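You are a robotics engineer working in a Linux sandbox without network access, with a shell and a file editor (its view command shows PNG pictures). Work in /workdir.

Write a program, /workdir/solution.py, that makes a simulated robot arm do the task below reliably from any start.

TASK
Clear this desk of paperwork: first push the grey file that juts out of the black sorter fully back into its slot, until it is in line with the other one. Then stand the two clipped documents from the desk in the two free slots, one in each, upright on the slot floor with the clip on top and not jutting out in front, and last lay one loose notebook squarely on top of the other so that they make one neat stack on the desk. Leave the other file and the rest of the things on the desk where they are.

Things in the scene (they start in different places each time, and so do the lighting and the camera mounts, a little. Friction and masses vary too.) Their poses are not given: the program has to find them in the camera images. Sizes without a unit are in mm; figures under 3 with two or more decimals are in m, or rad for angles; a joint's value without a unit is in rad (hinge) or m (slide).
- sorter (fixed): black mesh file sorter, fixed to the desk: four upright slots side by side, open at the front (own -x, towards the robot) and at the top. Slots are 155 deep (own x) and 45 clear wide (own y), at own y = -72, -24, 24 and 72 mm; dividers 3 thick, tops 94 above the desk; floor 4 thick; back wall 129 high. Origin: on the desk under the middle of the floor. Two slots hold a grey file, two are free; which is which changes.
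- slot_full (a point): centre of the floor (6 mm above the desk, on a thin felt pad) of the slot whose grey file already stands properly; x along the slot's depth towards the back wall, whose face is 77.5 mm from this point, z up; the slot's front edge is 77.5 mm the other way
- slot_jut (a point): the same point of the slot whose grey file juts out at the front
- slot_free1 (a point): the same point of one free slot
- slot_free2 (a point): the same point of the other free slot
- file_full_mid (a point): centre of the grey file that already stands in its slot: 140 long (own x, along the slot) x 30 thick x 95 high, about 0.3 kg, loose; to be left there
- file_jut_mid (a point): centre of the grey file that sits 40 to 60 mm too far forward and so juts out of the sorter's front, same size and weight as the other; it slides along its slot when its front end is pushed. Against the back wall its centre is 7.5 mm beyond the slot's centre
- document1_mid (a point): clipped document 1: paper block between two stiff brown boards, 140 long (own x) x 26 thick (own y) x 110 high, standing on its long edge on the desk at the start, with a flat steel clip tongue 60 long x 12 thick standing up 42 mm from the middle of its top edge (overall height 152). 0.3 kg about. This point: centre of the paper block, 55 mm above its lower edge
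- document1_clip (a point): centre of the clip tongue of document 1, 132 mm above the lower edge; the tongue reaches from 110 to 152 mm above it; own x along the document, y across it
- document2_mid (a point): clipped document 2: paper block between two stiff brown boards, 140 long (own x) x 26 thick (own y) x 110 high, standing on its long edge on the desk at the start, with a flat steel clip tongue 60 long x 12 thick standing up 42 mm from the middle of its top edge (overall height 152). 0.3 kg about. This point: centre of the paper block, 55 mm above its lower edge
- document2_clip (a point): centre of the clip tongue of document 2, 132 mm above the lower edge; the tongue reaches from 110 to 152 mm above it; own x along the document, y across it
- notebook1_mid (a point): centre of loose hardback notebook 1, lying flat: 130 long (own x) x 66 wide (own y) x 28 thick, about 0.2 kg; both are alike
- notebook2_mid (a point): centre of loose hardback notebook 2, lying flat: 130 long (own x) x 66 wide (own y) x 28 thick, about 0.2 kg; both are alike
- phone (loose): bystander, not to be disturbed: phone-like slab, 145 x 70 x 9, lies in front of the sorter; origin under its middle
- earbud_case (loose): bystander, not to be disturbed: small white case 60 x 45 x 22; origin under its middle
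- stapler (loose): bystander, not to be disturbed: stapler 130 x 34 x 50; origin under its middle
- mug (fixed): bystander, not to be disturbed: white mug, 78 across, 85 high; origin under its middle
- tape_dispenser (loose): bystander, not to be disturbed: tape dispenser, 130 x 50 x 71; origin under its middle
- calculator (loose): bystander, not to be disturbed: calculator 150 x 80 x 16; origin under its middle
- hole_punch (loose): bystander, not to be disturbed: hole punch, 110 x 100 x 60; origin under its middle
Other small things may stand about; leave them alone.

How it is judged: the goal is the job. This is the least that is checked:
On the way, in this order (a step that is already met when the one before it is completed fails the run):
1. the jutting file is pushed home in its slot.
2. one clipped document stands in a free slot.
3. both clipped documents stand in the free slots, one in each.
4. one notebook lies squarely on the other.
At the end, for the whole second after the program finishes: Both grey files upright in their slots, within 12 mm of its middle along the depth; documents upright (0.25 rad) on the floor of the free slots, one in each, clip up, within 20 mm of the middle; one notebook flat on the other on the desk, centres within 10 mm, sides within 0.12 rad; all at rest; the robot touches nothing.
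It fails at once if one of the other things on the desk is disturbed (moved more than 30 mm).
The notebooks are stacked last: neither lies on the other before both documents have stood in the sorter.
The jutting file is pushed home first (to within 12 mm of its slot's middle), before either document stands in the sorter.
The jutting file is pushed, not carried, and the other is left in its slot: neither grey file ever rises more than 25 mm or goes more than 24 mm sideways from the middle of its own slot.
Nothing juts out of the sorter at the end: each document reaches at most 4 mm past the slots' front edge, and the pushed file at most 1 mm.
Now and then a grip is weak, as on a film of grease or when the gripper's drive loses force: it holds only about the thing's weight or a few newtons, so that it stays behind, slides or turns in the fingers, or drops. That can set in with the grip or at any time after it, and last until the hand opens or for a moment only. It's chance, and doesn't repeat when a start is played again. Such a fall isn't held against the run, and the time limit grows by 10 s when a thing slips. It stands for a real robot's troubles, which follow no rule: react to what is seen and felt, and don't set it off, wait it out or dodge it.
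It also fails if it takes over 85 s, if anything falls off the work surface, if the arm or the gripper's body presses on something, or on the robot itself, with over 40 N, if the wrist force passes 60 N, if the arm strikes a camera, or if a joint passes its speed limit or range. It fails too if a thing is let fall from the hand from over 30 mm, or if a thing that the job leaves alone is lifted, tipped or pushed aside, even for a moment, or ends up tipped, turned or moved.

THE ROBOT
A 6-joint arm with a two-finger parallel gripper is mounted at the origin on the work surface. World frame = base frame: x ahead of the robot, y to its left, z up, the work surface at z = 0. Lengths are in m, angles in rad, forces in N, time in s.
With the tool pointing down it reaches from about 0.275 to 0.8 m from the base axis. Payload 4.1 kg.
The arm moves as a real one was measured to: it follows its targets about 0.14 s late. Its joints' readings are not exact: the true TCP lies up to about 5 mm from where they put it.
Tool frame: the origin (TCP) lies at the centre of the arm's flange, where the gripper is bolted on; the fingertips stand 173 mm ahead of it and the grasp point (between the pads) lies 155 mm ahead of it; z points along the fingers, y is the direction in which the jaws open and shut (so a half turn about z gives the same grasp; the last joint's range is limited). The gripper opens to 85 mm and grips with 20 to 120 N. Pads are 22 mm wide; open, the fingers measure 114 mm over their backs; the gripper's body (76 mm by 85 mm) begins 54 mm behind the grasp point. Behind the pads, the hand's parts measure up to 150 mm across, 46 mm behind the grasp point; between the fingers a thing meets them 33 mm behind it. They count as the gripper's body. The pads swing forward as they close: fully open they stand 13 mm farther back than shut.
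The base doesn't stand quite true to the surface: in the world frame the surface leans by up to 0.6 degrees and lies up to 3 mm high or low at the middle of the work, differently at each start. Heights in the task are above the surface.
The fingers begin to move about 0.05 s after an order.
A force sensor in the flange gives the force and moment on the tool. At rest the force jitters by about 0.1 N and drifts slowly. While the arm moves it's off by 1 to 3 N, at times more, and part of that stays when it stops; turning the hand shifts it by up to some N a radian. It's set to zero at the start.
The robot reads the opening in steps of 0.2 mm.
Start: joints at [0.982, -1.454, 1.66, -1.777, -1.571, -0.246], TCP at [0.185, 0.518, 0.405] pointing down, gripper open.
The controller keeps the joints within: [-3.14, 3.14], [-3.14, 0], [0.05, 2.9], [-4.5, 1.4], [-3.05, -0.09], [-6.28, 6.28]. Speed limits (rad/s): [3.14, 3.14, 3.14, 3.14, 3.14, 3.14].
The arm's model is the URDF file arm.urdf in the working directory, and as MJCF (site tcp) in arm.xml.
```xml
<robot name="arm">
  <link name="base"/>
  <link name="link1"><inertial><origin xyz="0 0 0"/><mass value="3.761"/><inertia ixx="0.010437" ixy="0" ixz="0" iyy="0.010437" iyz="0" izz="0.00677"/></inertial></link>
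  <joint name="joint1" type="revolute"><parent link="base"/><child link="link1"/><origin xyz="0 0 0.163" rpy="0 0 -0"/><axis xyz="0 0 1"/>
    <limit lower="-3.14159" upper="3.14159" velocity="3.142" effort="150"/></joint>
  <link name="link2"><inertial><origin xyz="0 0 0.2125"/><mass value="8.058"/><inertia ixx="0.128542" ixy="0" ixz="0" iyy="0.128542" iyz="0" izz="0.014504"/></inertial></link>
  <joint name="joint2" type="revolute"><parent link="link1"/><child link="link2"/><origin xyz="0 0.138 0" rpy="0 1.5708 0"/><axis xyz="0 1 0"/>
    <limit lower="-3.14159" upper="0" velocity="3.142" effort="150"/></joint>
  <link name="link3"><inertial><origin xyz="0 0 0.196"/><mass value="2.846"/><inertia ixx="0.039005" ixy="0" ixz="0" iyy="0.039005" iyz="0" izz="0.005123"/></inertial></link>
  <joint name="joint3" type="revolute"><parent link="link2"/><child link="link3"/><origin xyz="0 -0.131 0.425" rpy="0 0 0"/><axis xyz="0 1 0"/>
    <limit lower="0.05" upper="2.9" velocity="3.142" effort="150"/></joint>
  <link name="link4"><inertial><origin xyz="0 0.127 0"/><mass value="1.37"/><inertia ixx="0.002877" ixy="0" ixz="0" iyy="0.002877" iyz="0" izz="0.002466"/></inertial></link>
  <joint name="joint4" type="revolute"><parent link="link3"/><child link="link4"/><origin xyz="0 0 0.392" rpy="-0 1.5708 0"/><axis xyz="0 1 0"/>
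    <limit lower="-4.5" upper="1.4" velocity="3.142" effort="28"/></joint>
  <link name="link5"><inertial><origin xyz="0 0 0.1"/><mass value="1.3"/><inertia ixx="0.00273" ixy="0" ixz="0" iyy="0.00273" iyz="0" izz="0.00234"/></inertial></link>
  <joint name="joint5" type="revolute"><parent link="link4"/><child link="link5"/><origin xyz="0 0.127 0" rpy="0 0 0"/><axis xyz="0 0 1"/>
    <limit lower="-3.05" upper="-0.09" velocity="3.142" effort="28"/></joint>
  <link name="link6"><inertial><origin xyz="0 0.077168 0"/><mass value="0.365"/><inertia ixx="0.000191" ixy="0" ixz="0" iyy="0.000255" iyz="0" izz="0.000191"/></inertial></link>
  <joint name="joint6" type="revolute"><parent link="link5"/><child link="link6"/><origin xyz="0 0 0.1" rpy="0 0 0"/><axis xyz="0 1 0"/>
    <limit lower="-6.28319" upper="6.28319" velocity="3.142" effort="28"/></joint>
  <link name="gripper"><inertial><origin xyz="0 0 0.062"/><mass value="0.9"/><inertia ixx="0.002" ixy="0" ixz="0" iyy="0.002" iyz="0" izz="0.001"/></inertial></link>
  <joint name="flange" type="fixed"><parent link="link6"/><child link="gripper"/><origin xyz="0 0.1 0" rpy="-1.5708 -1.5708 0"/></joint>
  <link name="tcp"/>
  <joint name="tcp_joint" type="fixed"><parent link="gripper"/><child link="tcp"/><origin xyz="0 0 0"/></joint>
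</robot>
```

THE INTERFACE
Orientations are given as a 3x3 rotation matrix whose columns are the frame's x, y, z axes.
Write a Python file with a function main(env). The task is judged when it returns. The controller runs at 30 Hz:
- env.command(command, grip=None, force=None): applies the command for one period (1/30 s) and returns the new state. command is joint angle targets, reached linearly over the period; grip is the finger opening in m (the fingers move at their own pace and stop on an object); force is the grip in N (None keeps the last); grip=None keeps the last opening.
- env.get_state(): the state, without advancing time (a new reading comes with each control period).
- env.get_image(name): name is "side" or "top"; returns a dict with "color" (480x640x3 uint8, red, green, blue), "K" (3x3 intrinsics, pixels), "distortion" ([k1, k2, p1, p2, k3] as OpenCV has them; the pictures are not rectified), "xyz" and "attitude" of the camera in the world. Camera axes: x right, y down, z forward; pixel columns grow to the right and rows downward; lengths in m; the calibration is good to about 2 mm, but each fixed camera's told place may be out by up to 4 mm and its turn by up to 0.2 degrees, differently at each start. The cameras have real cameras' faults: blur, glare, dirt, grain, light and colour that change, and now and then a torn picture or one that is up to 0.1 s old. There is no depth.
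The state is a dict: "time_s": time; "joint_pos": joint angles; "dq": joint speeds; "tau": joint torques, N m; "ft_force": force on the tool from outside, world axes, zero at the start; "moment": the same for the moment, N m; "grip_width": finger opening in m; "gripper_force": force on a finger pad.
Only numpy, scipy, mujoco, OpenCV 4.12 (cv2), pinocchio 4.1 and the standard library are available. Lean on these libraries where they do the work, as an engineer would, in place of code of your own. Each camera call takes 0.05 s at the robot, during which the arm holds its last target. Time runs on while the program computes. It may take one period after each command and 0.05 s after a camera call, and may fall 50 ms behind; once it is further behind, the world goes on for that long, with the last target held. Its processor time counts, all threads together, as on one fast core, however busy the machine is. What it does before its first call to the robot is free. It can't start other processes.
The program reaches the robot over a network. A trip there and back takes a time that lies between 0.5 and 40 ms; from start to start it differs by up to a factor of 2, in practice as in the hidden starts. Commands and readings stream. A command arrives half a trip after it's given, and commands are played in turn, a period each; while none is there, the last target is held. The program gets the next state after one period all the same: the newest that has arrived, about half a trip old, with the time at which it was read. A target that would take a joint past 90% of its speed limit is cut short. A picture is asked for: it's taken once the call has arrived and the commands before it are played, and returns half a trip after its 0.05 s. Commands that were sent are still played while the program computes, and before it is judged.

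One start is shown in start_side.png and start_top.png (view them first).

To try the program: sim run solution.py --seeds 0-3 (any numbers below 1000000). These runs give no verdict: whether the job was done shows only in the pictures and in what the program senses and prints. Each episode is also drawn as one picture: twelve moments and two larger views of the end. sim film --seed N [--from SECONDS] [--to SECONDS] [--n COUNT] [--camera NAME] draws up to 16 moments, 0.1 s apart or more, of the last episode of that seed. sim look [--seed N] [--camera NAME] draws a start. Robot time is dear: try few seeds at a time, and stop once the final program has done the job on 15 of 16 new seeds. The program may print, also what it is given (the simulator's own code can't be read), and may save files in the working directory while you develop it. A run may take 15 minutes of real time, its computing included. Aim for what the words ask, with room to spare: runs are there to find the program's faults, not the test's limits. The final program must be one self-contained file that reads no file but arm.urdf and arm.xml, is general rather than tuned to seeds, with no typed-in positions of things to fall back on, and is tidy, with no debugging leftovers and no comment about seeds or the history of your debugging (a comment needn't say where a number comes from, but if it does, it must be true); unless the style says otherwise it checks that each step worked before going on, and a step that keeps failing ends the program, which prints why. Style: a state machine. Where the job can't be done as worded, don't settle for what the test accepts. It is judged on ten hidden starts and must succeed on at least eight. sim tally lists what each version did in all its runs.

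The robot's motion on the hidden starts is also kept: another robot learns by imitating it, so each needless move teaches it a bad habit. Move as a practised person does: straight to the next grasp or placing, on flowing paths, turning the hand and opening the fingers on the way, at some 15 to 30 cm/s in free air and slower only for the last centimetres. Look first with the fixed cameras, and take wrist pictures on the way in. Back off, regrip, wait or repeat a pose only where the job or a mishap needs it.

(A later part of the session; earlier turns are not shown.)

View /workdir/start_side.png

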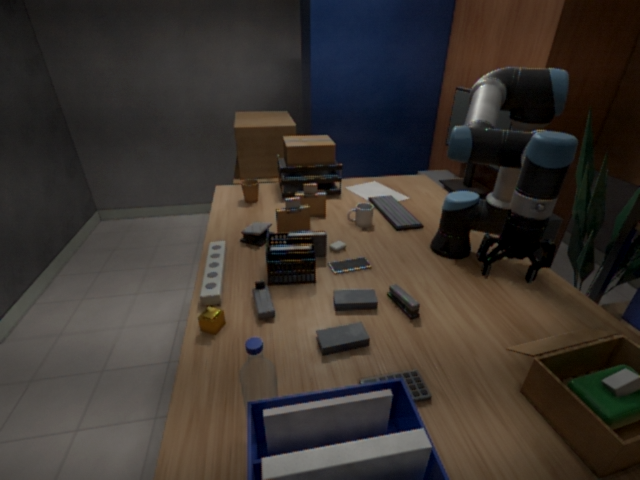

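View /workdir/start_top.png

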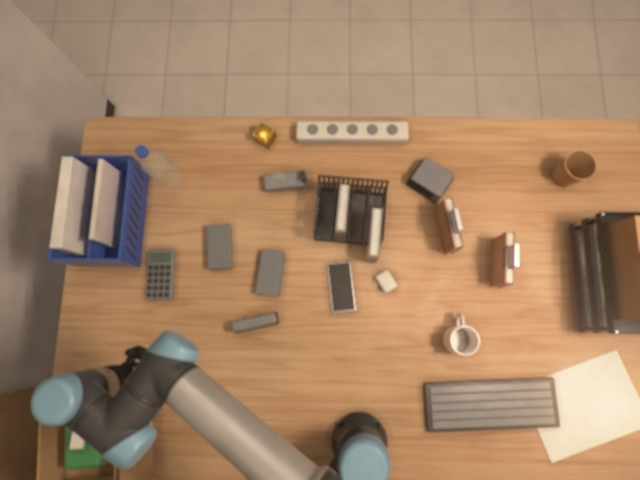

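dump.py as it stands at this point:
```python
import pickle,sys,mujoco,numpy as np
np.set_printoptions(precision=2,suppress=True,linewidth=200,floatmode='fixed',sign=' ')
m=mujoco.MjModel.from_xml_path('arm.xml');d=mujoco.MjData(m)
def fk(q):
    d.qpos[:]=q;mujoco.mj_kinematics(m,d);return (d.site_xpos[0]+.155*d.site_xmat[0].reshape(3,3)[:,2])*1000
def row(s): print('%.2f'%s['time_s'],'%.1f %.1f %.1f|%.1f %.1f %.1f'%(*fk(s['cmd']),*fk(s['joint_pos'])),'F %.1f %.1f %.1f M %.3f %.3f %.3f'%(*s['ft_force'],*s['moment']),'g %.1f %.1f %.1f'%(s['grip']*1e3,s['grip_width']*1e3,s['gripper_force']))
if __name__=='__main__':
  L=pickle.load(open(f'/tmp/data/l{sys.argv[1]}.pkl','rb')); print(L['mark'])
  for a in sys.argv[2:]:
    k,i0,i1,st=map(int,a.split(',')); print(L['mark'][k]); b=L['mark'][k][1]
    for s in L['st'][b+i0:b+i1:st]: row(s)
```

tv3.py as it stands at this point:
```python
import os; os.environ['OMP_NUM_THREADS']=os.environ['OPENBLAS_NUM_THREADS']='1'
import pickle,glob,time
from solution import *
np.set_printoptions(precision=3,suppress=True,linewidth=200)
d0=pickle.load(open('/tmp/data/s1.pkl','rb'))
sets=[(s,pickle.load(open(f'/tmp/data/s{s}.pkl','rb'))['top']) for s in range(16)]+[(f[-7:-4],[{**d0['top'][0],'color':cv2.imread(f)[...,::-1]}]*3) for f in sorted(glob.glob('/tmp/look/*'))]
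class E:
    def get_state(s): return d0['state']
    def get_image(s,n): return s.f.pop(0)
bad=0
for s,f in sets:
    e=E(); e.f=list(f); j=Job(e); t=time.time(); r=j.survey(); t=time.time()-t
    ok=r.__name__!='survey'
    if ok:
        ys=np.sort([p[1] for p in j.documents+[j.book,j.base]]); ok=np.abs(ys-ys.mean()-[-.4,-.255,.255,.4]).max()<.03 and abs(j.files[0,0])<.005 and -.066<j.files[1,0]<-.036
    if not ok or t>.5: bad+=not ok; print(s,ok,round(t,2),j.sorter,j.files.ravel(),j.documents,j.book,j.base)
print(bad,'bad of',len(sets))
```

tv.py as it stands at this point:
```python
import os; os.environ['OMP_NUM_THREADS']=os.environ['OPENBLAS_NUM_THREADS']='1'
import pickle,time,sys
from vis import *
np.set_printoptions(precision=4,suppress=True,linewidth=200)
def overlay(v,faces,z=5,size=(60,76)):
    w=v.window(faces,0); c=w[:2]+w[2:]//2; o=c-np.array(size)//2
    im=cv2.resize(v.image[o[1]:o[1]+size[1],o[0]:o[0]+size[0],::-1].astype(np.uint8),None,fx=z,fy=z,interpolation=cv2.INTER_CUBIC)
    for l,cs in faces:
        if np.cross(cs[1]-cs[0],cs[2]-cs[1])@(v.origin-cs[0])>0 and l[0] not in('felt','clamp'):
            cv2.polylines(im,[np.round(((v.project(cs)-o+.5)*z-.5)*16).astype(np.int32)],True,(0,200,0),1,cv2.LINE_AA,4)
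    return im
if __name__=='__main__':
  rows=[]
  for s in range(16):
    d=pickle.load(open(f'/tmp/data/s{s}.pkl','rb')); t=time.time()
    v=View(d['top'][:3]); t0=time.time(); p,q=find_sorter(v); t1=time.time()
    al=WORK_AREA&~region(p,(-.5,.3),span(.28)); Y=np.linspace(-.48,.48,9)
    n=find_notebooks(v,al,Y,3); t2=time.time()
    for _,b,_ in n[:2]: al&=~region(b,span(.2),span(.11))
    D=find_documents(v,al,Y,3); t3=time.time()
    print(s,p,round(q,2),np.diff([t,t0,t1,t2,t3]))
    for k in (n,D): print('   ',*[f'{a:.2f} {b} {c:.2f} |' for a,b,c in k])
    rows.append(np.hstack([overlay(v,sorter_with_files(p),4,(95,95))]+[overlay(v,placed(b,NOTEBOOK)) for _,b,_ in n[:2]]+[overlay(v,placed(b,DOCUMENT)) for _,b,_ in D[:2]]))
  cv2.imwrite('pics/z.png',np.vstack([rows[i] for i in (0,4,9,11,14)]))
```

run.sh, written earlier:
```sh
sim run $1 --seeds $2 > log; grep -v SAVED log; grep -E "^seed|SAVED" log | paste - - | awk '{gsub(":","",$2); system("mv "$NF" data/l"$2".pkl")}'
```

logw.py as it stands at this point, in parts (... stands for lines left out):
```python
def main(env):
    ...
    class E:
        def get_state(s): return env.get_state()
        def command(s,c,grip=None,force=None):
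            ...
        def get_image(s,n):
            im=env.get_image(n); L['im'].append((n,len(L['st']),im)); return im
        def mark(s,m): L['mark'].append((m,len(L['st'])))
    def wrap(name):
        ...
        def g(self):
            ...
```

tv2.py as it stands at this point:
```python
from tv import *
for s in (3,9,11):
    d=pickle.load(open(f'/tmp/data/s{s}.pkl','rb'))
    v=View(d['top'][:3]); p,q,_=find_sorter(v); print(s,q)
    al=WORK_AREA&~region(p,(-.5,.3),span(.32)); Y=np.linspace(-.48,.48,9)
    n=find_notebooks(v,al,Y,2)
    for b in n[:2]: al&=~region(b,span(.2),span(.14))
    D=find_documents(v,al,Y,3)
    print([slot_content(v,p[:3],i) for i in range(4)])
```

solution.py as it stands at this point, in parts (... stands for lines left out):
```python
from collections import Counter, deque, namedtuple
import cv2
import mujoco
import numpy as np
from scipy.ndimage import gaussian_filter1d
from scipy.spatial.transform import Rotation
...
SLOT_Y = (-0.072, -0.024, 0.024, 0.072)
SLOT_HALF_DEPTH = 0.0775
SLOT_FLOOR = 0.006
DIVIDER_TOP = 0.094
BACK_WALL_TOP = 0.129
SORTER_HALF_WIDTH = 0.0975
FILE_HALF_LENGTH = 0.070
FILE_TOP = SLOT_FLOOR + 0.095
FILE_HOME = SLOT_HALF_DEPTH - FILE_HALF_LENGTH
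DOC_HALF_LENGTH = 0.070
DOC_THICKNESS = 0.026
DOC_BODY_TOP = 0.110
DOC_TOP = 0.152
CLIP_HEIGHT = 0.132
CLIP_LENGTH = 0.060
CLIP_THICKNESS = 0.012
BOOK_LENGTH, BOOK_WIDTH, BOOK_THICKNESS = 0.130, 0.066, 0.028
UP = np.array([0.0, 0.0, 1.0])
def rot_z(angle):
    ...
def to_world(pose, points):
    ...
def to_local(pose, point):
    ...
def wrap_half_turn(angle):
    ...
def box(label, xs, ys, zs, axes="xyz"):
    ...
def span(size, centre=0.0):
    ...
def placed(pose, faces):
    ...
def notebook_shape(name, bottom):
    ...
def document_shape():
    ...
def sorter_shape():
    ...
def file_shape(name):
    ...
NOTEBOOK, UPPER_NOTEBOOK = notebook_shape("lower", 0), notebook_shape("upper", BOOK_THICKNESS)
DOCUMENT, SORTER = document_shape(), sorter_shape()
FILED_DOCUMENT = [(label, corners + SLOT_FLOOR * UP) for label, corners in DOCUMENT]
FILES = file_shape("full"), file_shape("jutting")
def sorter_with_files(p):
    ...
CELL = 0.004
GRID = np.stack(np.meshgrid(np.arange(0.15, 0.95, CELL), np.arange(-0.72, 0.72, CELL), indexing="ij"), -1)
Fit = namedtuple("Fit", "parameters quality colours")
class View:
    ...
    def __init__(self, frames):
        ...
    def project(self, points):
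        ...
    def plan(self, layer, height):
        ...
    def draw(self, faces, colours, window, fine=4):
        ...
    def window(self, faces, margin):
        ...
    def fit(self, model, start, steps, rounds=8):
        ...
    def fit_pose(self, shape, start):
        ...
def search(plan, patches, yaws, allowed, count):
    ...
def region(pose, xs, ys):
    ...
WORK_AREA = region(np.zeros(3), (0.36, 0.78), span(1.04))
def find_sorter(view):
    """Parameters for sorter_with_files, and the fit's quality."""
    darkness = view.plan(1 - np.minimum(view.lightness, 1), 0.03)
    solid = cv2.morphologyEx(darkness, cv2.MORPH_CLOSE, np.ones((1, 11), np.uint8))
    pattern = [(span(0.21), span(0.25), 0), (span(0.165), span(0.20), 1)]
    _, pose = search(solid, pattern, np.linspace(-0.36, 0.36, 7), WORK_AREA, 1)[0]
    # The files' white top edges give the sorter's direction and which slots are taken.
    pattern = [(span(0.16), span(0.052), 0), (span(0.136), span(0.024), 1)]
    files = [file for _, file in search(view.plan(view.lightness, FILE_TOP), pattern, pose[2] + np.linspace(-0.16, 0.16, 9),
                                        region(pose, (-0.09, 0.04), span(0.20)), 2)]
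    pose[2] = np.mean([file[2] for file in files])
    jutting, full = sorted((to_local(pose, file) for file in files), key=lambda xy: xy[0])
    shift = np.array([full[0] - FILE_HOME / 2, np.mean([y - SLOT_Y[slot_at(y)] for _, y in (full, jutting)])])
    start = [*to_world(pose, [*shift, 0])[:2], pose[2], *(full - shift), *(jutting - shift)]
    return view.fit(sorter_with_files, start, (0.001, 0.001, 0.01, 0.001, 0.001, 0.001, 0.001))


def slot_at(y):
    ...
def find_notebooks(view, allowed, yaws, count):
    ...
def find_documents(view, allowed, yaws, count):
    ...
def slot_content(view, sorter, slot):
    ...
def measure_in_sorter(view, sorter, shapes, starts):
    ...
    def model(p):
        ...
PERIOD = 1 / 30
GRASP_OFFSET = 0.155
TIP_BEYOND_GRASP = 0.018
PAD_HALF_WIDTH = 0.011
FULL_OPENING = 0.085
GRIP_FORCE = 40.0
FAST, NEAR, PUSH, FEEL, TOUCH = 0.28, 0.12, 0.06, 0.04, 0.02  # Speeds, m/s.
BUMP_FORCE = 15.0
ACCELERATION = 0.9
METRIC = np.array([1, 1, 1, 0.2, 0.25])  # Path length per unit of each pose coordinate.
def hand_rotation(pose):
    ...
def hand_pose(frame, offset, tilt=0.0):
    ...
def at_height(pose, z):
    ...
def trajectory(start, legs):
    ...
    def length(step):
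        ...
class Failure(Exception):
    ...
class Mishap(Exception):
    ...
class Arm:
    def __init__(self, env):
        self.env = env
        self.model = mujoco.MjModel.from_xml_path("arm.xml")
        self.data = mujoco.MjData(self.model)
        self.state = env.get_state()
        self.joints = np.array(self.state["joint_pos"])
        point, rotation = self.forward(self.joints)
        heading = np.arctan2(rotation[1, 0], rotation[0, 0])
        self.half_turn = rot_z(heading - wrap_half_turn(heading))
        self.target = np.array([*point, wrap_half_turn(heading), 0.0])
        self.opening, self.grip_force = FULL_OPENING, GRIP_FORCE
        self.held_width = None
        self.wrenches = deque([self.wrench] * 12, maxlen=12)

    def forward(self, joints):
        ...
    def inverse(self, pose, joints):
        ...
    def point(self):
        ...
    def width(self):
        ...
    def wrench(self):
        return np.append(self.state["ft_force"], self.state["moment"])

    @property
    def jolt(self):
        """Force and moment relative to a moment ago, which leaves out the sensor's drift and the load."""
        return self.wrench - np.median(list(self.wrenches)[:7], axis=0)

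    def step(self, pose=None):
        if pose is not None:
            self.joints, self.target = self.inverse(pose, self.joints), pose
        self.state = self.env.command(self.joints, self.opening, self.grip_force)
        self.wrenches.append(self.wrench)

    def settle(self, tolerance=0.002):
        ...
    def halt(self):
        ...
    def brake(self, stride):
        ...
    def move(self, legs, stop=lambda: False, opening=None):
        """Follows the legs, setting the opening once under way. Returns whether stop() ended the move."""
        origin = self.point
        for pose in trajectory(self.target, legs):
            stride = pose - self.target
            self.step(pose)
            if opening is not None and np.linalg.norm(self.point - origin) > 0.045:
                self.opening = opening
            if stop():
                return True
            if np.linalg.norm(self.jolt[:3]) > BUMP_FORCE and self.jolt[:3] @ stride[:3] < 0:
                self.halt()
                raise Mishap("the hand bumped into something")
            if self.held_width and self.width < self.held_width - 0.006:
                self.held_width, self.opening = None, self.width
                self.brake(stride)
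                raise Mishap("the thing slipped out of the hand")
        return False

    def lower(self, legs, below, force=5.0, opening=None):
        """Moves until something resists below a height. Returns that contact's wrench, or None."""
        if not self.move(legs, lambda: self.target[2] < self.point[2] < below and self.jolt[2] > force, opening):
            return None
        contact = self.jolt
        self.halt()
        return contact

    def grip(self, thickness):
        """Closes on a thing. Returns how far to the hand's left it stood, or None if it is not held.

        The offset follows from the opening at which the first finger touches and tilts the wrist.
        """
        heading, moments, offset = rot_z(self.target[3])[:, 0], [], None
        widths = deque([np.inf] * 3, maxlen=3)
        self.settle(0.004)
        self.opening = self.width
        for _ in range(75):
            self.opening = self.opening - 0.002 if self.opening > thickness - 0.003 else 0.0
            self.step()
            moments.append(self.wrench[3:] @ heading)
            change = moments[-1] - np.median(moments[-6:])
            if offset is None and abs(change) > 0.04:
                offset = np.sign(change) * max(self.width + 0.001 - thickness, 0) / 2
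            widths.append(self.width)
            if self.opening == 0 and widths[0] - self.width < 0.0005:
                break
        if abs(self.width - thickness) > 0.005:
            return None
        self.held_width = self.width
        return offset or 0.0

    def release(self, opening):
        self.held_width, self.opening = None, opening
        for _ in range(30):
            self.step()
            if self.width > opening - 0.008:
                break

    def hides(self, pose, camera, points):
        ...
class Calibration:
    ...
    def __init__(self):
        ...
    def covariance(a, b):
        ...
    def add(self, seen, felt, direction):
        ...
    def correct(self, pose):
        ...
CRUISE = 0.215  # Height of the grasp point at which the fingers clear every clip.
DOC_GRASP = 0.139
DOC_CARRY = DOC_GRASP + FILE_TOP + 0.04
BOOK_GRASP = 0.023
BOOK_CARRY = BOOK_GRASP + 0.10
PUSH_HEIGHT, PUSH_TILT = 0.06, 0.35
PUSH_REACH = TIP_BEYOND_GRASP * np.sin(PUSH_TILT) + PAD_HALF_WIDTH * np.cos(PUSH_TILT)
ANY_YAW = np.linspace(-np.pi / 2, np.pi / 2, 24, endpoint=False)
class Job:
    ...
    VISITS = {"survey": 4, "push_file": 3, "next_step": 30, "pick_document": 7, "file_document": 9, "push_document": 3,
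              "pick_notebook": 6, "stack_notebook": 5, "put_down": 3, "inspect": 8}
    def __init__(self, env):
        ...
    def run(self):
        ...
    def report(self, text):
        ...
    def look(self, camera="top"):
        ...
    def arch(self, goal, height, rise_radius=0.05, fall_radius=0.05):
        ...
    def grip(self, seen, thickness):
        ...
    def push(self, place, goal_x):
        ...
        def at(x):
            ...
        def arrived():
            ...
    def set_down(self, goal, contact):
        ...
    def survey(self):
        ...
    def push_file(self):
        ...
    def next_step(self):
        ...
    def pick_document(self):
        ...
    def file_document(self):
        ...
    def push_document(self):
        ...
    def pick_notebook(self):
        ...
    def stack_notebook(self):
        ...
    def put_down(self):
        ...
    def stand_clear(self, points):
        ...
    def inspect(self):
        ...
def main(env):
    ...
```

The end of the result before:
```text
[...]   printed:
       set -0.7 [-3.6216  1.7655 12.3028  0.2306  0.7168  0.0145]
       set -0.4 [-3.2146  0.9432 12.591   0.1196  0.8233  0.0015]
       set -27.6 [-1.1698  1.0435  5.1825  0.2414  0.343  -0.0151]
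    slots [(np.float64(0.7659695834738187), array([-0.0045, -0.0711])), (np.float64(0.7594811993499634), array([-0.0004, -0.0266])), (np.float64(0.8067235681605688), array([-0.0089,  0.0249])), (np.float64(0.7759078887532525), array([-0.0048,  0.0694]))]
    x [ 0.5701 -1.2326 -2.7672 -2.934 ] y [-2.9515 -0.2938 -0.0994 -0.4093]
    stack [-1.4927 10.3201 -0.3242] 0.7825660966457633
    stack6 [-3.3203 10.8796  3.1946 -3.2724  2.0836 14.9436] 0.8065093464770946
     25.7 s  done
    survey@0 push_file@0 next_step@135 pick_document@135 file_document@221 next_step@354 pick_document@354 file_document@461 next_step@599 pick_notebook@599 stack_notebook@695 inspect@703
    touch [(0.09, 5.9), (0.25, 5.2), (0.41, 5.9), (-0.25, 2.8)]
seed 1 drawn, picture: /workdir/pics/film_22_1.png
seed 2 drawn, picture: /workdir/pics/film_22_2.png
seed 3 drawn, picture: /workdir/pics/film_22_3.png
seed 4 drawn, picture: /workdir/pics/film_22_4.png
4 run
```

```bash
cd /workdir; python3 dump.py 1 9,-22,10,1 5,-14,8,1 | cut -c1-130; python3 -c "
import cv2,glob,numpy as np
S=[cv2.resize(cv2.imread(f'/tmp/look/{s}.png')[110:340,150:550],None,fx=2,fy=2) for s in (134,142,163,178)]
cv2.imwrite('pics/z.png',np.vstack([np.hstack(S[:2]),np.hstack(S[2:])]))"
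```

View /workdir/pics/z.png

```text
Traceback (most recent call last):
  File "/workdir/dump.py", line 8, in <module>
    L=pickle.load(open(f'/tmp/data/l{sys.argv[1]}.pkl','rb')); print(L['mark'])
_pickle.UnpicklingError: A load persistent id instruction was encountered, but no persistent_load function was specified.
```

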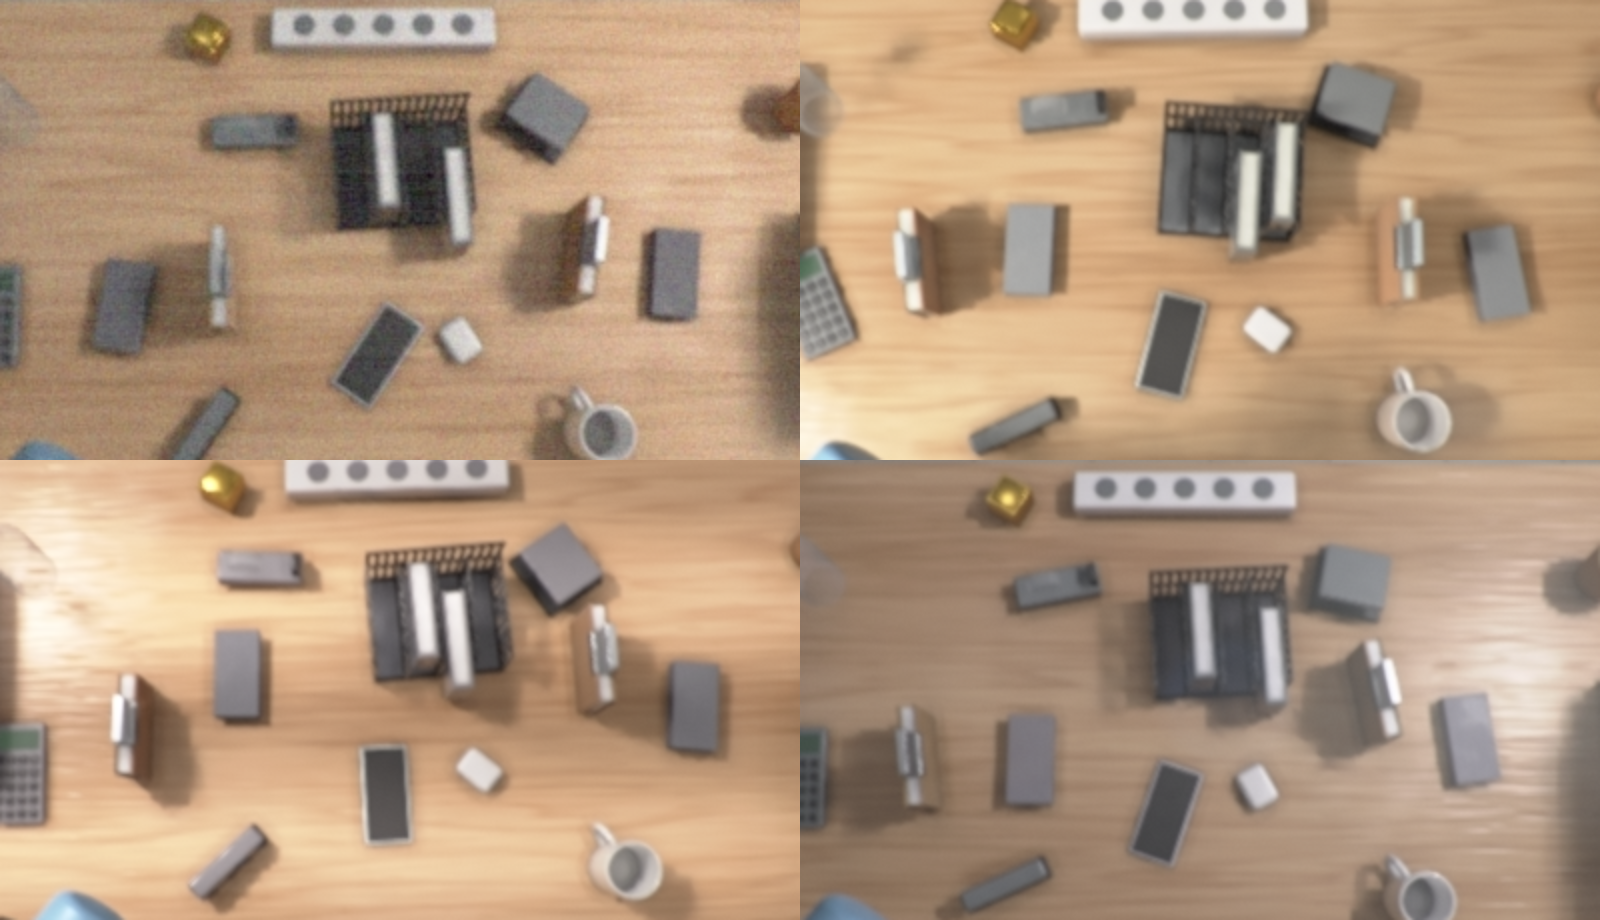

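```bash
cd /workdir; python3 - <<'E'
def sub(f,*prs):
    s=open(f).read()
    for a,b in prs:
        assert a in s,a
        s=s.replace(a,b)
    open(f,'w').write(s)
open('ed.py','w').write('''def sub(f,*prs):
    s=open(f).read()
    for a,b in prs:
        assert a in s,a
        s=s.replace(a,b)
    open(f,'w').write(s)
''')
sub('logw.py',("len(L['st']),im))","len(L['st']),{**im,'color':cv2.imencode('.jpg',im['color'],[cv2.IMWRITE_JPEG_QUALITY,96,cv2.IMWRITE_JPEG_SAMPLING_FACTOR,cv2.IMWRITE_JPEG_SAMPLING_FACTOR_444])[1]}))"))
sub('vis.py',("    _, pose = search(solid, pattern, np.linspace(-0.36, 0.36, 7), WORK_AREA, 1)[0]\n","""    _, pose = max(search(solid, pattern, np.linspace(-0.36, 0.36, 7), WORK_AREA, 4),
                  key=lambda match: match[0] * solid[region(match[1], *pattern[1][:2])].mean())
"""),("full[0] - FILE_HOME / 2","full[0]"),("0.001, 0.001, 0.001, 0.001))","0.001, 0.001, 0.001, 0.001), rounds=10)"))
sub('arm.py',("""        self.wrenches = deque([self.wrench] * 12, maxlen=12)
""","""        self.wrenches = deque(maxlen=12)
        self.tare()
"""),("    def step(self","""    def tare(self):
        self.wrenches.extend([self.wrench] * self.wrenches.maxlen)

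    def step(self"""),
("""            if self.width > opening - 0.008:
                break
""","""            if self.width > opening - 0.008:
                break
        self.tare()
"""),("        self.held_width = self.width\n","        self.held_width = self.width\n        self.tare()\n"),
("""        if not self.move(legs, lambda: self.target[2] < self.point[2] < below and self.jolt[2] > force, opening):
""","""        def resisted():
            return self.target[2] + 0.001 < self.point[2] < below and self.jolt[2] > force

        if not self.move(legs, resisted, opening):
"""),("if np.linalg.norm(self.jolt[:3]) > BUMP_FORCE and self.jolt[:3] @ stride[:3] < 0:","if travelled > 0.02 and np.linalg.norm(self.jolt[:3]) > BUMP_FORCE and self.jolt[:3] @ stride[:3] < 0:"),
("            if opening is not None and np.linalg.norm(self.point - origin) > 0.045:","            travelled = np.linalg.norm(self.point - origin)\n            if opening is not None and travelled > 0.045:"),
("if travelled > 0.02 and","if tick > self.wrenches.maxlen and"),("for pose in trajectory(self.target, legs):","for tick, pose in enumerate(trajectory(self.target, legs)):"),
("            travelled = np.linalg.norm(self.point - origin)\n            if opening is not None and travelled > 0.045:","            if opening is not None and np.linalg.norm(self.point - origin) > 0.045:"))
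E
cat vis.py arm.py job.py > solution.py; python3 tv3.py | grep -v True; cat solution.py logw.py > dev.py; bash run.sh dev.py 3-8 | grep -v slots;  python3 dump.py 3 9,-22,10,1 5,-16,4,1 | cut -c1-130
```

```text
0 bad of 96
seed 3: ran (32.32 s, 1.12 s of it while the program computed)
  peaks (forces smoothed over 0.04 s; joint_speed as a share of its limit): {'wrist_N': 18.47, 'joint_speed': 0.33}
  printed:
       set 2.1 [-3.1084  0.2905 16.8991  0.1621  0.8532  0.0018]
       set -0.3 [-3.1335  0.0816  5.6054  0.0374  0.6771 -0.0039]
       set 3.4 [-5.0997 -0.958  18.0273 -0.0876  1.365   0.0386]
    x [-0.2942  2.6143  2.9316 -1.8386] y [ 0.716   1.5796 -2.4624 -0.1247]
    stack [ 3.8969 -3.0908 -2.3608] 0.7870003400322797
    stack6 [  3.766   -3.0662  -0.5747 -13.897  -11.611   -5.0573] 0.8060501885017861
     30.4 s  done
    survey@0 push_file@0 next_step@140 pick_document@140 file_document@248 next_step@373 pick_document@373 file_document@480 next_step@611 pick_notebook@611 stack_notebook@714 inspect@827
    touch [(0.0, 8.1), (-0.4, 1.2), (0.41, 6.2), (-0.25, 1.4)]
seed 4: ran (11.22 s, 0.62 s of it while the program computed)
  peaks (forces smoothed over 0.04 s; joint_speed as a share of its limit): {'wrist_N': 3.14, 'joint_speed': 0.31}
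  printed:
      8.7 s  file_document: the thing slipped out of the hand
    x [ 0.3515 -1.0839] y [-2.565  -0.8703]
    stack [-2.2719 10.5124 -1.8396] 0.7844598868484848
    stack6 [-2.7918 10.3033 -4.2528 -1.0259 -0.7529 -9.4849] 0.7710382450845354
      9.2 s  done
    survey@0 push_file@0 next_step@134 pick_document@134 file_document@220 inspect@240
    touch [(0.09, 4.0), (0.25, 5.2)]
seed 5: ran (31.29 s, 0.59 s of it while the program computed)
  peaks (forces smoothed over 0.04 s; joint_speed as a share of its limit): {'wrist_N': 25.3, 'joint_speed': 0.32}
  printed:
       set -2.2 [-4.3116 -0.0005 12.7505  0.0546  0.8628  0.0074]
       set 2.5 [-4.465   0.28   16.8436  0.1092  1.4117 -0.0217]
       set 6.2 [-1.8415 -1.7911 15.4312 -0.0974  0.2987  0.0272]
    x [ 0.3676 -0.6825 -2.8816  3.8636] y [-1.5125  2.6704 -2.0438 -5.3068]
    stack [ 5.1643 -2.8617 -6.1744] 0.7980139710927975
    stack6 [  4.3078  -2.9653  -3.3088  -1.4899 -13.2664  -8.7241] 0.8062216692993932
     29.3 s  done
    survey@0 push_file@0 next_step@147 pick_document@147 file_document@241 next_step@362 pick_document@362 file_document@465 next_step@593 pick_notebook@593 stack_notebook@682 inspect@813
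    touch [(0.0, 3.8), (0.26, 1.3), (-0.41, -5.6), (-0.26, -2.1)]
seed 6: ran (31.27 s, 0.58 s of it while the program computed)
  peaks (forces smoothed over 0.04 s; joint_speed as a share of its limit): {'wrist_N': 27.55, 'joint_speed': 0.31}
  printed:
       set -1.3 [-3.1131  1.6163 14.5965  0.2775  0.6036 -0.0127]
     19.5 s  file_document: the document came down on the sorter's rim
       set -1.9 [-1.9547 -0.1349 10.942   0.0981  0.4129  0.0278]
       set 0.1 [-2.9975  3.9905 14.7437  0.9046  0.803   0.0197]
    x [-0.1438  2.8266  1.9516 -4.3043] y [-2.1938  2.3417 -7.6163 -2.0979]
    stack [ -0.1372  -0.1756 -20.0409] 0.7733443179135842
    stack6 [  0.031   -0.2098 -15.5184  -1.6863  -1.065   -9.6045] 0.7820311424934872
     29.4 s  done
    survey@0 push_file@0 next_step@145 pick_document@145 file_document@242 next_step@373 pick_document@373 file_document@480 next_step@659 pick_notebook@659 stack_notebook@759 inspect@827
    touch [(-0.04, 4.3), (0.25, -5.7), (0.4, 6.1), (-0.25, 2.9)]
seed 7: ran (30.59 s, 0.62 s of it while the program computed)
  peaks (forces smoothed over 0.04 s; joint_speed as a share of its limit): {'wrist_N': 24.5, 'joint_speed': 0.33}
  printed:
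       set 3.2 [-3.9954 -0.8957 15.848  -0.0515  1.0955  0.0005]
       set 2.8 [-1.1269 -0.7741  6.1893  0.0399  0.2391  0.007 ]
       set 1.6 [-2.6634 -3.5204 13.7509 -0.4486  0.8823  0.0254]
    x [1.1023 2.1873 2.8728 4.0341] y [ 3.8915  4.9304 -2.9663 -2.9406]
    stack [  1.4127   0.5336 -10.468 ] 0.8380186334299569
    stack6 [  1.1389   0.1601 -13.7731 -18.5108  -8.9114  30.36  ] 0.8432251436319028
     28.6 s  done
    survey@0 push_file@0 next_step@161 pick_document@161 file_document@255 next_step@381 pick_document@381 file_document@486 next_step@618 pick_notebook@618 stack_notebook@718 inspect@786
    touch [(0.01, 9.4), (-0.25, 1.1), (-0.4, 0.5), (0.26, 5.0)]
seed 8: ran (30.13 s, 0.71 s of it while the program computed)
  peaks (forces smoothed over 0.04 s; joint_speed as a share of its limit): {'wrist_N': 19.89, 'joint_speed': 0.31}
  printed:
       set -1.0 [-3.8033  0.6036 15.4946  0.0893  0.9429  0.0022]
       set -1.0 [-4.8402  0.285  19.6076  0.1176  1.4214  0.0052]
       set 0.5 [-1.106  -1.5174  8.6102 -0.2293  0.4916  0.0072]
    x [1.075  0.6705 1.8702 3.4131] y [-0.188  -2.554  -3.5955 -3.4415]
    stack [ 1.4326 -1.1054 -9.1318] 0.8342717221193061
    stack6 [ 1.4164 -1.0496 -7.1733 -5.2072 -8.3504 11.5707] 0.8487666574256284
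     28.2 s  done
    survey@0 push_file@0 next_step@152 pick_document@152 file_document@236 next_step@367 pick_document@367 file_document@471 next_step@611 pick_notebook@611 stack_notebook@704 inspect@774
    touch [(-0.11, 4.0), (-0.26, 1.6), (-0.4, 2.0), (0.25, 6.8)]
seed 3 drawn, picture: /workdir/pics/film_28_3.png
seed 4 drawn, picture: /workdir/pics/film_28_4.png
seed 5 drawn, picture: /workdir/pics/film_28_5.png
seed 6 drawn, picture: /workdir/pics/film_28_6.png
seed 7 drawn, picture: /workdir/pics/film_28_7.png
seed 8 drawn, picture: /workdir/pics/film_28_8.png
6 run
Traceback (most recent call last):
  File "/workdir/dump.py", line 8, in <module>
    L=pickle.load(open(f'/tmp/data/l{sys.argv[1]}.pkl','rb')); print(L['mark'])
_pickle.UnpicklingError: A load persistent id instruction was encountered, but no persistent_load function was specified.
```

```bash
cd /workdir; ls -la /tmp/data/l* data pics; for f in /tmp/data/l*; do head -c 8 $f | od -c | head -1; done; grep -E "^seed|SAVED" log | paste - -
```

```text
-rw-r--r-- 1 agent agent 1643186 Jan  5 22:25 /tmp/data/l0.pkl
-rw-r--r-- 1 agent agent 1801427 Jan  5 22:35 /tmp/data/l1.pkl
-rw-r--r-- 1 agent agent 8650873 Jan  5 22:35 /tmp/data/l2.pkl
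-rw-r--r-- 1 agent agent 1783894 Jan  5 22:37 /tmp/data/l3.pkl
-rw-r--r-- 1 agent agent 1028742 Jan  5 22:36 /tmp/data/l4.pkl
-rw-r--r-- 1 agent agent 1916965 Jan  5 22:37 /tmp/data/l5.pkl
-rw-r--r-- 1 agent agent 1645866 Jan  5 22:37 /tmp/data/l6.pkl
-rw-r--r-- 1 agent agent 1889763 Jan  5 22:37 /tmp/data/l7.pkl
-rw-r--r-- 1 agent agent 1266827 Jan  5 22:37 /tmp/data/l8.pkl

data:
total 8
drwxr-xr-x 2 agent agent 4096 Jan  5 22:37 .
drwxr-xr-x 4 agent agent 4096 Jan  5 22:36 ..

pics:
total 10380
drwxr-xr-x 2 agent agent    4096 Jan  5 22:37 .
drwxr-xr-x 4 agent agent    4096 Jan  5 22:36 ..
-rw-r--r-- 1 agent agent 1633115 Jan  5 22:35 film_22_1.png
-rw-r--r-- 1 agent agent 1851406 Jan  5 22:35 film_22_3.png
-rw-r--r-- 1 agent agent 1872322 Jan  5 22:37 film_28_3.png
-rw-r--r-- 1 agent agent 1860747 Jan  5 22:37 film_28_5.png
-rw-r--r-- 1 agent agent 1877483 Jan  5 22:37 film_28_7.png
-rw-r--r-- 1 agent agent 1509627 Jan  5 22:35 z.png
0000000 211   P   N   G  \r  \n 032  \n
0000000 211   P   N   G  \r  \n 032  \n
0000000 200 004 225 035  \0 001  \0  \0
0000000 211   P   N   G  \r  \n 032  \n
0000000 200 004 225 035  \0 001  \0  \0
0000000 211   P   N   G  \r  \n 032  \n
0000000 200 004 225 035  \0 001  \0  \0
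0000000 211   P   N   G  \r  \n 032  \n
0000000 200 004 225 035  \0 001  \0  \0
seed 3: ran (32.32 s, 1.12 s of it while the program computed)	    SAVED data/l_0.31046.pkl
seed 4: ran (11.22 s, 0.62 s of it while the program computed)	    SAVED data/l_0.30830.pkl
seed 5: ran (31.29 s, 0.59 s of it while the program computed)	    SAVED data/l_0.30930.pkl
seed 6: ran (31.27 s, 0.58 s of it while the program computed)	    SAVED data/l_0.34613.pkl
seed 7: ran (30.59 s, 0.62 s of it while the program computed)	    SAVED data/l_0.29157.pkl
seed 8: ran (30.13 s, 0.71 s of it while the program computed)	    SAVED data/l_0.33551.pkl
seed 3 drawn, picture: /workdir/pics/film_28_3.png	seed 4 drawn, picture: /workdir/pics/film_28_4.png
seed 5 drawn, picture: /workdir/pics/film_28_5.png	seed 6 drawn, picture: /workdir/pics/film_28_6.png
seed 7 drawn, picture: /workdir/pics/film_28_7.png	seed 8 drawn, picture: /workdir/pics/film_28_8.png
```

```bash
cd /workdir; sed -i 's/grep -E "^seed|SAVED"/grep -E "^seed [0-9]+:|SAVED"/' run.sh; python3 dump.py 6 4,-26,0,1 9,-20,10,1 7,70,86,1| cut -c1-130;  python3 dump.py 4 4,-6,22,1
python3 - <<'E'
from tv import *
for s in range(1,9):
    d=pickle.load(open(f'/tmp/data/s{s}.pkl','rb'))
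    v=View(d['top'][:3]); p,q,_=find_sorter(v); w=View(d['side'][:3])
    al=WORK_AREA&~region(p,(-.5,.3),span(.32)); Y=np.linspace(-.48,.48,9)
    n=find_notebooks(v,al,Y,2)
    for b in n[:2]: al&=~region(b,span(.2),span(.14))
    D=find_documents(v,al,Y,2)
    print(s,*[f'y{b[1]:.2f} {((f:=w.fit_pose(sh,b))[0]-b)[:2].round(4)*1e3} q{f[1]:.2f} |' for sh,b in [(DOCUMENT,b) for b in D]+[(NOTEBOOK,b) for b in n]])
E
```

```text
[('survey', 0), ('push_file', 0), ('next_step', 145), ('pick_document', 145), ('file_document', 242), ('next_step', 373), ('pick_d
('file_document', 242)
7.89 594.5 253.4 139.1|594.4 253.3 147.8 F 2.5 -5.2 0.8 M -0.176 -0.096 0.216 g 48.0 48.1 0.0
7.92 594.5 253.4 139.0|594.4 253.3 145.1 F 4.0 -6.0 0.0 M -0.198 -0.090 0.220 g 48.0 48.1 0.0
7.96 594.5 253.4 139.0|594.4 253.3 143.0 F 3.4 -5.9 0.0 M -0.189 -0.080 0.210 g 48.0 48.1 0.0
7.99 594.5 253.4 139.0|594.4 253.4 141.6 F 3.1 -5.3 -0.3 M -0.184 -0.098 0.210 g 46.1 48.1 0.0
8.03 594.5 253.4 139.0|594.4 253.4 140.6 F 3.1 -5.8 0.1 M -0.182 -0.093 0.218 g 44.1 48.1 0.0
8.06 594.5 253.4 139.0|594.4 253.4 140.0 F 3.2 -5.7 -0.2 M -0.181 -0.085 0.210 g 42.1 46.6 0.0
8.09 594.5 253.4 139.0|594.4 253.4 139.6 F 3.2 -5.6 0.5 M -0.190 -0.081 0.207 g 40.1 44.6 0.0
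8.12 594.5 253.4 139.0|594.5 253.4 139.4 F 3.0 -5.9 0.6 M -0.192 -0.081 0.216 g 38.1 42.6 0.0
8.16 594.5 253.4 139.0|594.4 253.4 139.2 F 2.7 -5.5 0.8 M -0.195 -0.081 0.210 g 36.1 40.6 0.0
8.19 594.5 253.4 139.0|594.5 253.4 139.2 F 2.8 -5.8 1.1 M -0.196 -0.081 0.211 g 34.1 38.6 0.0
8.22 594.5 253.4 139.0|594.5 253.4 139.1 F 3.0 -5.7 0.6 M -0.198 -0.080 0.213 g 32.1 36.6 0.0
8.26 594.5 253.4 139.0|594.5 253.4 139.1 F 3.2 -6.0 0.5 M -0.184 -0.086 0.211 g 30.1 34.6 0.0
8.29 594.5 253.4 139.0|594.5 253.4 139.0 F 3.0 -6.0 0.3 M -0.186 -0.087 0.214 g 28.1 32.6 0.0
8.32 594.5 253.4 139.0|594.5 253.4 139.0 F 3.0 -5.9 0.8 M -0.186 -0.089 0.210 g 26.1 30.6 0.0
8.36 594.5 253.4 139.0|594.5 253.4 139.1 F 2.8 -5.8 0.4 M -0.184 -0.083 0.210 g 24.1 28.6 0.0
8.39 594.5 253.4 139.0|594.5 253.4 139.0 F 3.1 -5.7 0.4 M -0.186 -0.094 0.207 g 22.1 26.6 0.0
8.43 594.5 253.4 139.0|594.5 253.4 139.0 F 2.8 -5.4 0.5 M -0.186 -0.087 0.211 g 20.1 24.7 0.0
8.46 594.5 253.4 139.0|594.5 253.4 139.0 F 3.3 -6.7 0.9 M -0.327 -0.136 0.210 g 18.1 22.7 0.0
8.49 594.5 253.4 139.0|594.5 253.5 139.0 F 2.9 -5.6 0.6 M -0.162 -0.042 0.212 g 16.1 20.7 0.0
8.53 594.5 253.4 139.0|594.5 253.5 139.0 F 2.6 -5.1 0.4 M -0.137 -0.037 0.201 g 14.1 18.7 0.0
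8.56 594.5 253.4 139.0|594.5 253.5 139.0 F 3.0 -4.9 0.6 M -0.106 -0.046 0.205 g 12.1 16.7 0.0
8.59 594.5 253.4 139.0|594.5 253.5 139.0 F 3.4 -5.9 1.1 M -0.229 -0.128 0.208 g 10.1 14.4 0.0
8.62 594.5 253.4 139.0|594.5 253.5 139.0 F 3.7 -2.2 -1.5 M 0.991 -0.238 0.192 g 8.1 12.7 10.5
8.66 594.5 253.4 139.0|594.5 253.4 139.0 F 3.1 -6.6 -0.4 M -0.255 -0.203 0.160 g 0.0 11.5 39.0
8.69 594.5 253.4 139.0|594.5 253.4 139.0 F 3.4 -5.7 -0.8 M -0.223 -0.220 0.194 g 0.0 11.5 39.2
8.72 594.5 253.4 139.0|594.5 253.4 139.0 F 3.0 -5.7 0.1 M -0.218 -0.072 0.208 g 0.0 11.5 39.6
('pick_notebook', 659)
21.99 644.1 14.2 148.7|644.0 14.3 153.8 F 3.4 -4.2 -2.6 M -0.161 -0.115 0.204 g 0.0 11.5 41.2
22.02 644.1 14.2 148.0|644.0 14.2 152.6 F 3.1 -5.3 -1.9 M -0.173 -0.110 0.206 g 0.0 11.5 41.2
22.06 644.1 14.2 147.3|644.0 14.2 151.4 F 3.0 -5.2 -2.4 M -0.163 -0.099 0.189 g 0.0 11.5 41.2
22.09 644.1 14.2 146.7|644.0 14.2 150.3 F 2.5 -4.9 -2.3 M -0.158 -0.087 0.173 g 0.0 11.5 41.2
22.12 644.1 14.2 146.0|644.0 14.2 149.4 F 2.3 -5.8 -2.1 M -0.189 -0.084 0.191 g 0.0 11.5 41.2
22.16 644.1 14.2 145.3|644.0 14.2 148.5 F 2.7 -5.6 -1.9 M -0.187 -0.098 0.200 g 0.0 11.5 41.2
22.19 644.1 14.2 144.7|644.0 14.2 147.7 F 2.9 -4.9 -1.3 M -0.174 -0.098 0.194 g 0.0 11.5 41.2
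22.23 644.1 14.2 144.0|644.0 14.2 147.0 F 3.1 -5.5 -1.8 M -0.192 -0.086 0.202 g 0.0 11.5 41.2
22.26 644.1 14.2 143.3|644.0 14.2 146.3 F 3.4 -5.4 -1.9 M -0.170 -0.109 0.206 g 0.0 11.5 41.2
22.29 644.1 14.2 142.7|644.0 14.2 145.6 F 2.8 -5.1 -2.2 M -0.182 -0.101 0.207 g 0.0 11.5 41.2
22.32 644.1 14.2 142.0|644.0 14.2 144.9 F 1.9 -4.9 -1.8 M -0.169 -0.090 0.187 g 0.0 11.5 41.2
22.36 644.1 14.2 141.3|644.0 14.2 144.2 F 2.5 -5.6 -1.9 M -0.184 -0.094 0.199 g 0.0 11.5 41.2
22.39 644.1 14.2 140.7|644.0 14.2 143.5 F 1.0 -5.9 1.1 M -0.235 0.328 0.200 g 0.0 11.5 41.9
22.43 644.1 14.2 140.0|644.2 14.2 143.2 F 1.0 -5.5 9.0 M -0.076 0.315 0.222 g 0.0 11.5 42.9
22.46 644.1 14.2 143.2|644.4 14.2 143.1 F -1.0 -4.9 16.5 M -0.008 0.835 0.209 g 0.0 11.5 44.1
22.49 644.1 14.2 143.2|644.6 14.1 143.0 F -1.7 -4.9 21.3 M 0.076 1.163 0.206 g 30.0 11.5 44.8
22.52 644.1 14.2 143.2|644.7 14.1 143.1 F -0.4 -5.2 14.3 M 0.039 0.711 0.203 g 30.0 11.5 44.0
22.56 644.1 14.2 143.2|644.5 14.2 143.1 F 2.9 -5.3 -0.4 M -0.178 -0.099 0.193 g 30.0 13.9 0.0
22.59 644.1 14.2 143.2|644.2 14.2 142.8 F 2.8 -5.1 -0.4 M -0.159 -0.072 0.192 g 30.0 18.7 0.0
22.62 644.1 14.2 143.2|644.1 14.2 142.9 F 2.8 -5.2 -0.4 M -0.156 -0.094 0.192 g 30.0 23.7 0.0
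22.66 644.2 14.2 143.6|644.1 14.2 143.0 F 2.7 -5.0 -0.4 M -0.145 -0.110 0.195 g 30.0 28.4 0.0
22.69 644.2 14.2 144.4|644.1 14.2 143.1 F 3.3 -4.7 -0.6 M -0.147 -0.117 0.192 g 30.0 29.9 0.0
22.73 644.2 14.2 145.9|644.2 14.2 143.2 F 2.8 -4.7 -0.6 M -0.146 -0.113 0.198 g 30.0 29.9 0.0
22.76 644.1 14.2 148.3|644.1 14.2 143.4 F 3.1 -4.9 -1.0 M -0.140 -0.113 0.187 g 30.0 29.9 0.0
22.79 644.1 14.2 151.8|644.1 14.2 143.8 F 3.0 -4.9 -0.5 M -0.152 -0.102 0.195 g 30.0 29.9 0.0
22.82 644.2 14.2 156.2|644.1 14.2 144.6 F 3.2 -4.9 -0.9 M -0.153 -0.102 0.192 g 30.0 29.9 0.0
22.86 644.1 14.1 161.7|644.0 14.2 146.0 F 3.5 -4.5 -1.4 M -0.136 -0.114 0.196 g 30.0 29.9 0.0
22.89 644.0 13.9 168.2|644.0 14.2 148.1 F 3.5 -4.7 -1.1 M -0.168 -0.104 0.204 g 30.0 29.9 0.0
22.93 643.6 13.3 175.6|644.0 14.2 151.1 F 2.8 -4.8 -1.5 M -0.171 -0.102 0.205 g 30.0 29.9 0.0
22.96 642.7 11.9 183.4|644.0 14.1 155.0 F 3.2 -4.4 -3.0 M -0.142 -0.129 0.210 g 30.0 29.9 0.0
('file_document', 480)
19.02 644.6 6.2 243.8|643.6 9.3 257.6 F 3.1 -5.0 -2.4 M -0.283 -0.161 0.195 g 0.0 11.5 41.2
19.06 644.6 6.2 242.5|643.9 8.1 253.9 F 2.8 -4.3 -2.5 M -0.262 -0.138 0.197 g 0.0 11.5 41.2
19.09 644.6 6.2 241.1|644.1 7.4 250.7 F 2.9 -5.3 -2.6 M -0.222 -0.139 0.206 g 0.0 11.5 41.2
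19.12 644.6 6.2 239.8|644.2 6.9 248.0 F 2.5 -5.9 -2.2 M -0.208 -0.128 0.199 g 0.0 11.5 41.2
19.16 644.6 6.2 238.5|644.4 6.7 245.9 F 2.8 -5.3 -2.3 M -0.183 -0.125 0.208 g 0.0 11.5 41.2
19.19 644.6 6.2 237.1|644.4 6.5 244.0 F 2.9 -5.2 -1.7 M -0.196 -0.118 0.210 g 0.0 11.5 41.2
19.23 644.6 6.2 235.8|644.5 6.4 242.4 F 2.6 -5.3 -2.7 M -0.187 -0.098 0.204 g 0.0 11.5 41.2
19.26 644.6 6.2 234.5|644.5 6.4 240.8 F 2.8 -5.3 -2.5 M -0.183 -0.109 0.209 g 0.0 11.5 41.2
19.29 644.6 6.2 233.1|644.5 6.3 239.4 F 2.9 -4.8 -1.9 M -0.192 -0.097 0.209 g 0.0 11.5 41.2
19.32 644.6 6.2 231.8|644.5 6.3 238.0 F 3.6 -5.3 -2.2 M -0.180 -0.117 0.211 g 0.0 11.5 41.2
19.36 644.6 6.2 230.5|644.5 6.3 236.6 F 3.3 -5.5 -1.7 M -0.192 -0.096 0.204 g 0.0 11.5 41.2
19.39 644.6 6.2 229.1|644.6 6.3 235.2 F 3.1 -5.7 -1.9 M -0.181 -0.111 0.211 g 0.0 11.5 41.2
19.43 644.6 6.2 227.8|644.5 6.3 233.8 F 3.5 -5.8 -1.4 M -0.199 -0.106 0.220 g 0.0 11.5 41.2
19.46 644.6 6.2 226.5|644.6 6.3 232.5 F 3.6 -6.0 -2.0 M -0.184 -0.102 0.213 g 0.0 11.5 41.2
19.49 644.6 6.2 225.1|644.5 6.2 231.2 F -2.0 -4.4 9.0 M -0.034 0.880 0.193 g 0.0 11.5 43.4
19.52 644.5 6.2 231.2|644.9 6.2 230.8 F -1.3 -3.7 25.2 M 0.071 1.047 0.159 g 0.0 11.5 45.2
[('survey', 0), ('push_file', 0), ('next_step', 134), ('pick_document', 134), ('file_document', 220), ('inspect', 240)]
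('file_document', 220)
7.89 454.5 252.8 139.1|454.5 252.8 139.1 F 1.2 6.7 -0.3 M 0.194 -0.049 -0.060 g 12.1 17.7 0.0
7.92 454.5 252.8 139.1|454.5 252.8 139.1 F 1.1 6.5 -0.1 M 0.197 -0.047 -0.060 g 10.1 15.7 0.0
7.96 454.5 252.8 139.1|454.5 252.8 139.1 F 0.6 6.1 0.2 M 0.004 -0.037 -0.051 g 8.1 13.7 0.4
7.99 454.5 252.8 139.1|454.6 252.9 139.1 F 0.9 8.7 -1.7 M 0.638 -0.009 -0.097 g 0.0 11.7 9.9
8.03 454.5 252.8 139.1|454.5 252.7 139.0 F -0.2 7.1 -1.0 M 0.124 0.066 -0.028 g 0.0 11.5 41.3
8.06 454.5 252.8 139.1|454.5 252.7 139.0 F 0.6 6.6 -0.7 M 0.137 -0.027 -0.075 g 0.0 11.5 41.3
8.09 454.5 252.8 139.4|454.5 252.7 139.0 F 0.5 6.7 -0.7 M 0.140 -0.018 -0.069 g 0.0 11.5 41.3
8.12 454.5 252.8 140.2|454.5 252.8 139.0 F 0.5 6.4 -0.2 M 0.138 -0.024 -0.073 g 0.0 11.5 41.3
8.16 454.5 252.8 141.7|454.5 252.7 139.0 F 1.0 8.4 -2.4 M 0.596 -0.040 -0.057 g 0.0 11.5 41.1
8.19 454.5 252.8 144.1|454.4 252.7 139.1 F 0.9 6.7 -3.3 M 0.203 -0.067 -0.060 g 0.0 11.5 41.0
8.22 454.5 252.8 147.6|454.3 252.7 139.2 F 1.2 7.1 -3.2 M 0.215 -0.036 -0.062 g 0.0 11.7 28.5
8.26 454.5 252.8 152.1|454.3 252.7 139.8 F 1.3 7.2 -2.1 M 0.200 -0.027 -0.066 g 0.0 11.7 16.6
8.29 454.5 252.8 157.6|454.3 252.7 141.0 F 0.7 6.5 -2.0 M 0.192 -0.039 -0.061 g 0.0 11.7 14.4
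8.32 454.5 252.8 164.1|454.3 252.7 142.7 F 0.6 7.0 -2.5 M 0.216 -0.025 -0.064 g 0.0 11.7 13.5
8.36 454.5 252.8 171.5|454.3 252.7 145.3 F 0.6 7.2 -2.7 M 0.217 -0.046 -0.053 g 0.0 11.7 12.3
8.39 454.5 252.8 179.9|454.3 252.7 148.7 F -0.2 7.0 -3.0 M 0.220 -0.045 -0.052 g 0.0 11.7 10.9
8.43 454.5 252.8 188.9|454.4 252.7 153.1 F -1.1 6.5 -2.7 M 0.221 -0.033 -0.058 g 0.0 11.7 9.4
8.46 454.5 252.8 198.2|454.4 252.7 158.4 F -0.8 6.8 -2.1 M 0.185 -0.029 -0.060 g 0.0 11.7 7.9
8.49 454.6 252.7 207.5|454.5 252.7 164.6 F -0.4 7.3 -2.2 M 0.165 -0.032 -0.059 g 0.0 11.7 6.4
8.53 454.6 252.7 216.8|454.6 252.8 171.7 F -1.6 5.3 -3.3 M 0.150 -0.016 -0.055 g 0.0 11.5 9.5
8.56 454.8 252.3 226.1|454.7 252.8 179.5 F -1.1 5.9 -1.8 M 0.175 -0.026 -0.050 g 0.0 7.7 0.0
8.59 455.4 251.3 235.3|454.8 252.8 187.9 F -0.1 5.2 -2.0 M 0.191 -0.039 -0.060 g 0.0 2.2 0.0
8.62 455.8 250.5 242.7|455.0 252.8 196.6 F 0.1 5.2 -1.3 M 0.180 -0.026 -0.054 g 2.2 0.2 0.0
8.66 456.2 249.9 248.2|455.1 252.7 205.6 F 1.7 5.9 -0.3 M 0.219 -0.022 -0.053 g 2.2 0.0 0.0
8.69 456.4 249.5 251.9|455.3 252.4 214.6 F 1.7 6.6 -0.6 M 0.208 -0.020 -0.052 g 2.2 0.5 0.0
8.72 456.5 249.3 253.7|455.7 251.9 223.3 F 0.9 7.0 0.4 M 0.187 -0.030 -0.055 g 2.2 2.0 0.0
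8.76 456.5 249.3 253.2|456.1 251.4 231.2 F 1.4 7.3 -0.0 M 0.185 -0.046 -0.053 g 2.2 2.2 0.0
8.79 456.5 249.3 252.2|456.4 250.9 237.9 F 1.0 6.7 1.2 M 0.181 -0.039 -0.064 g 2.2 2.2 0.0
1 y0.26 [6.2 0.6] q0.56 | y-0.39 [3.4 1.8] q0.62 | y0.41 [ 5.2 -3.5] q0.76 | y-0.25 [ 3.3 -3.1] q0.60 |
2 y-0.26 [ 7.4 11.8] q0.43 | y0.41 [3.4 6.8] q0.66 | y0.27 [2.8 5.8] q0.52 | y-0.40 [1.9 4.8] q0.39 |
3 y0.41 [0.5 7.8] q0.62 | y-0.40 [1.8 7.4] q0.65 | y-0.25 [-2.3  7.1] q0.54 | y0.26 [1.4 4.1] q0.61 |
4 y0.41 [5.5 2.9] q0.48 | y0.25 [ 6.8 -0.2] q0.40 | y-0.25 [9.1 5.5] q0.58 | y-0.41 [8.5 1.5] q0.76 |
5 y0.26 [4.1 4.5] q0.62 | y-0.41 [ 8.3 20. ] q0.53 | y0.40 [ 1.9 -1. ] q0.74 | y-0.26 [ 9.4 10. ] q0.53 |
6 y0.40 [2.9 2.1] q0.60 | y0.25 [4.  1.9] q0.55 | y-0.25 [-1.8 -1.2] q0.45 | y-0.40 [0.1 0.6] q0.63 |
7 y-0.25 [5.7 4.9] q0.43 | y-0.40 [ 2.5 -0.5] q0.35 | y0.26 [ 1.6 -1.2] q0.82 | y0.40 [ 1.9 -1.5] q0.79 |
8 y-0.26 [ 0.6 -0.4] q0.41 | y-0.40 [-1.7 -6.5] q0.45 | y0.25 [-1.2 -1.4] q0.82 | y0.40 [-1.1 -0.9] q0.81 |
```

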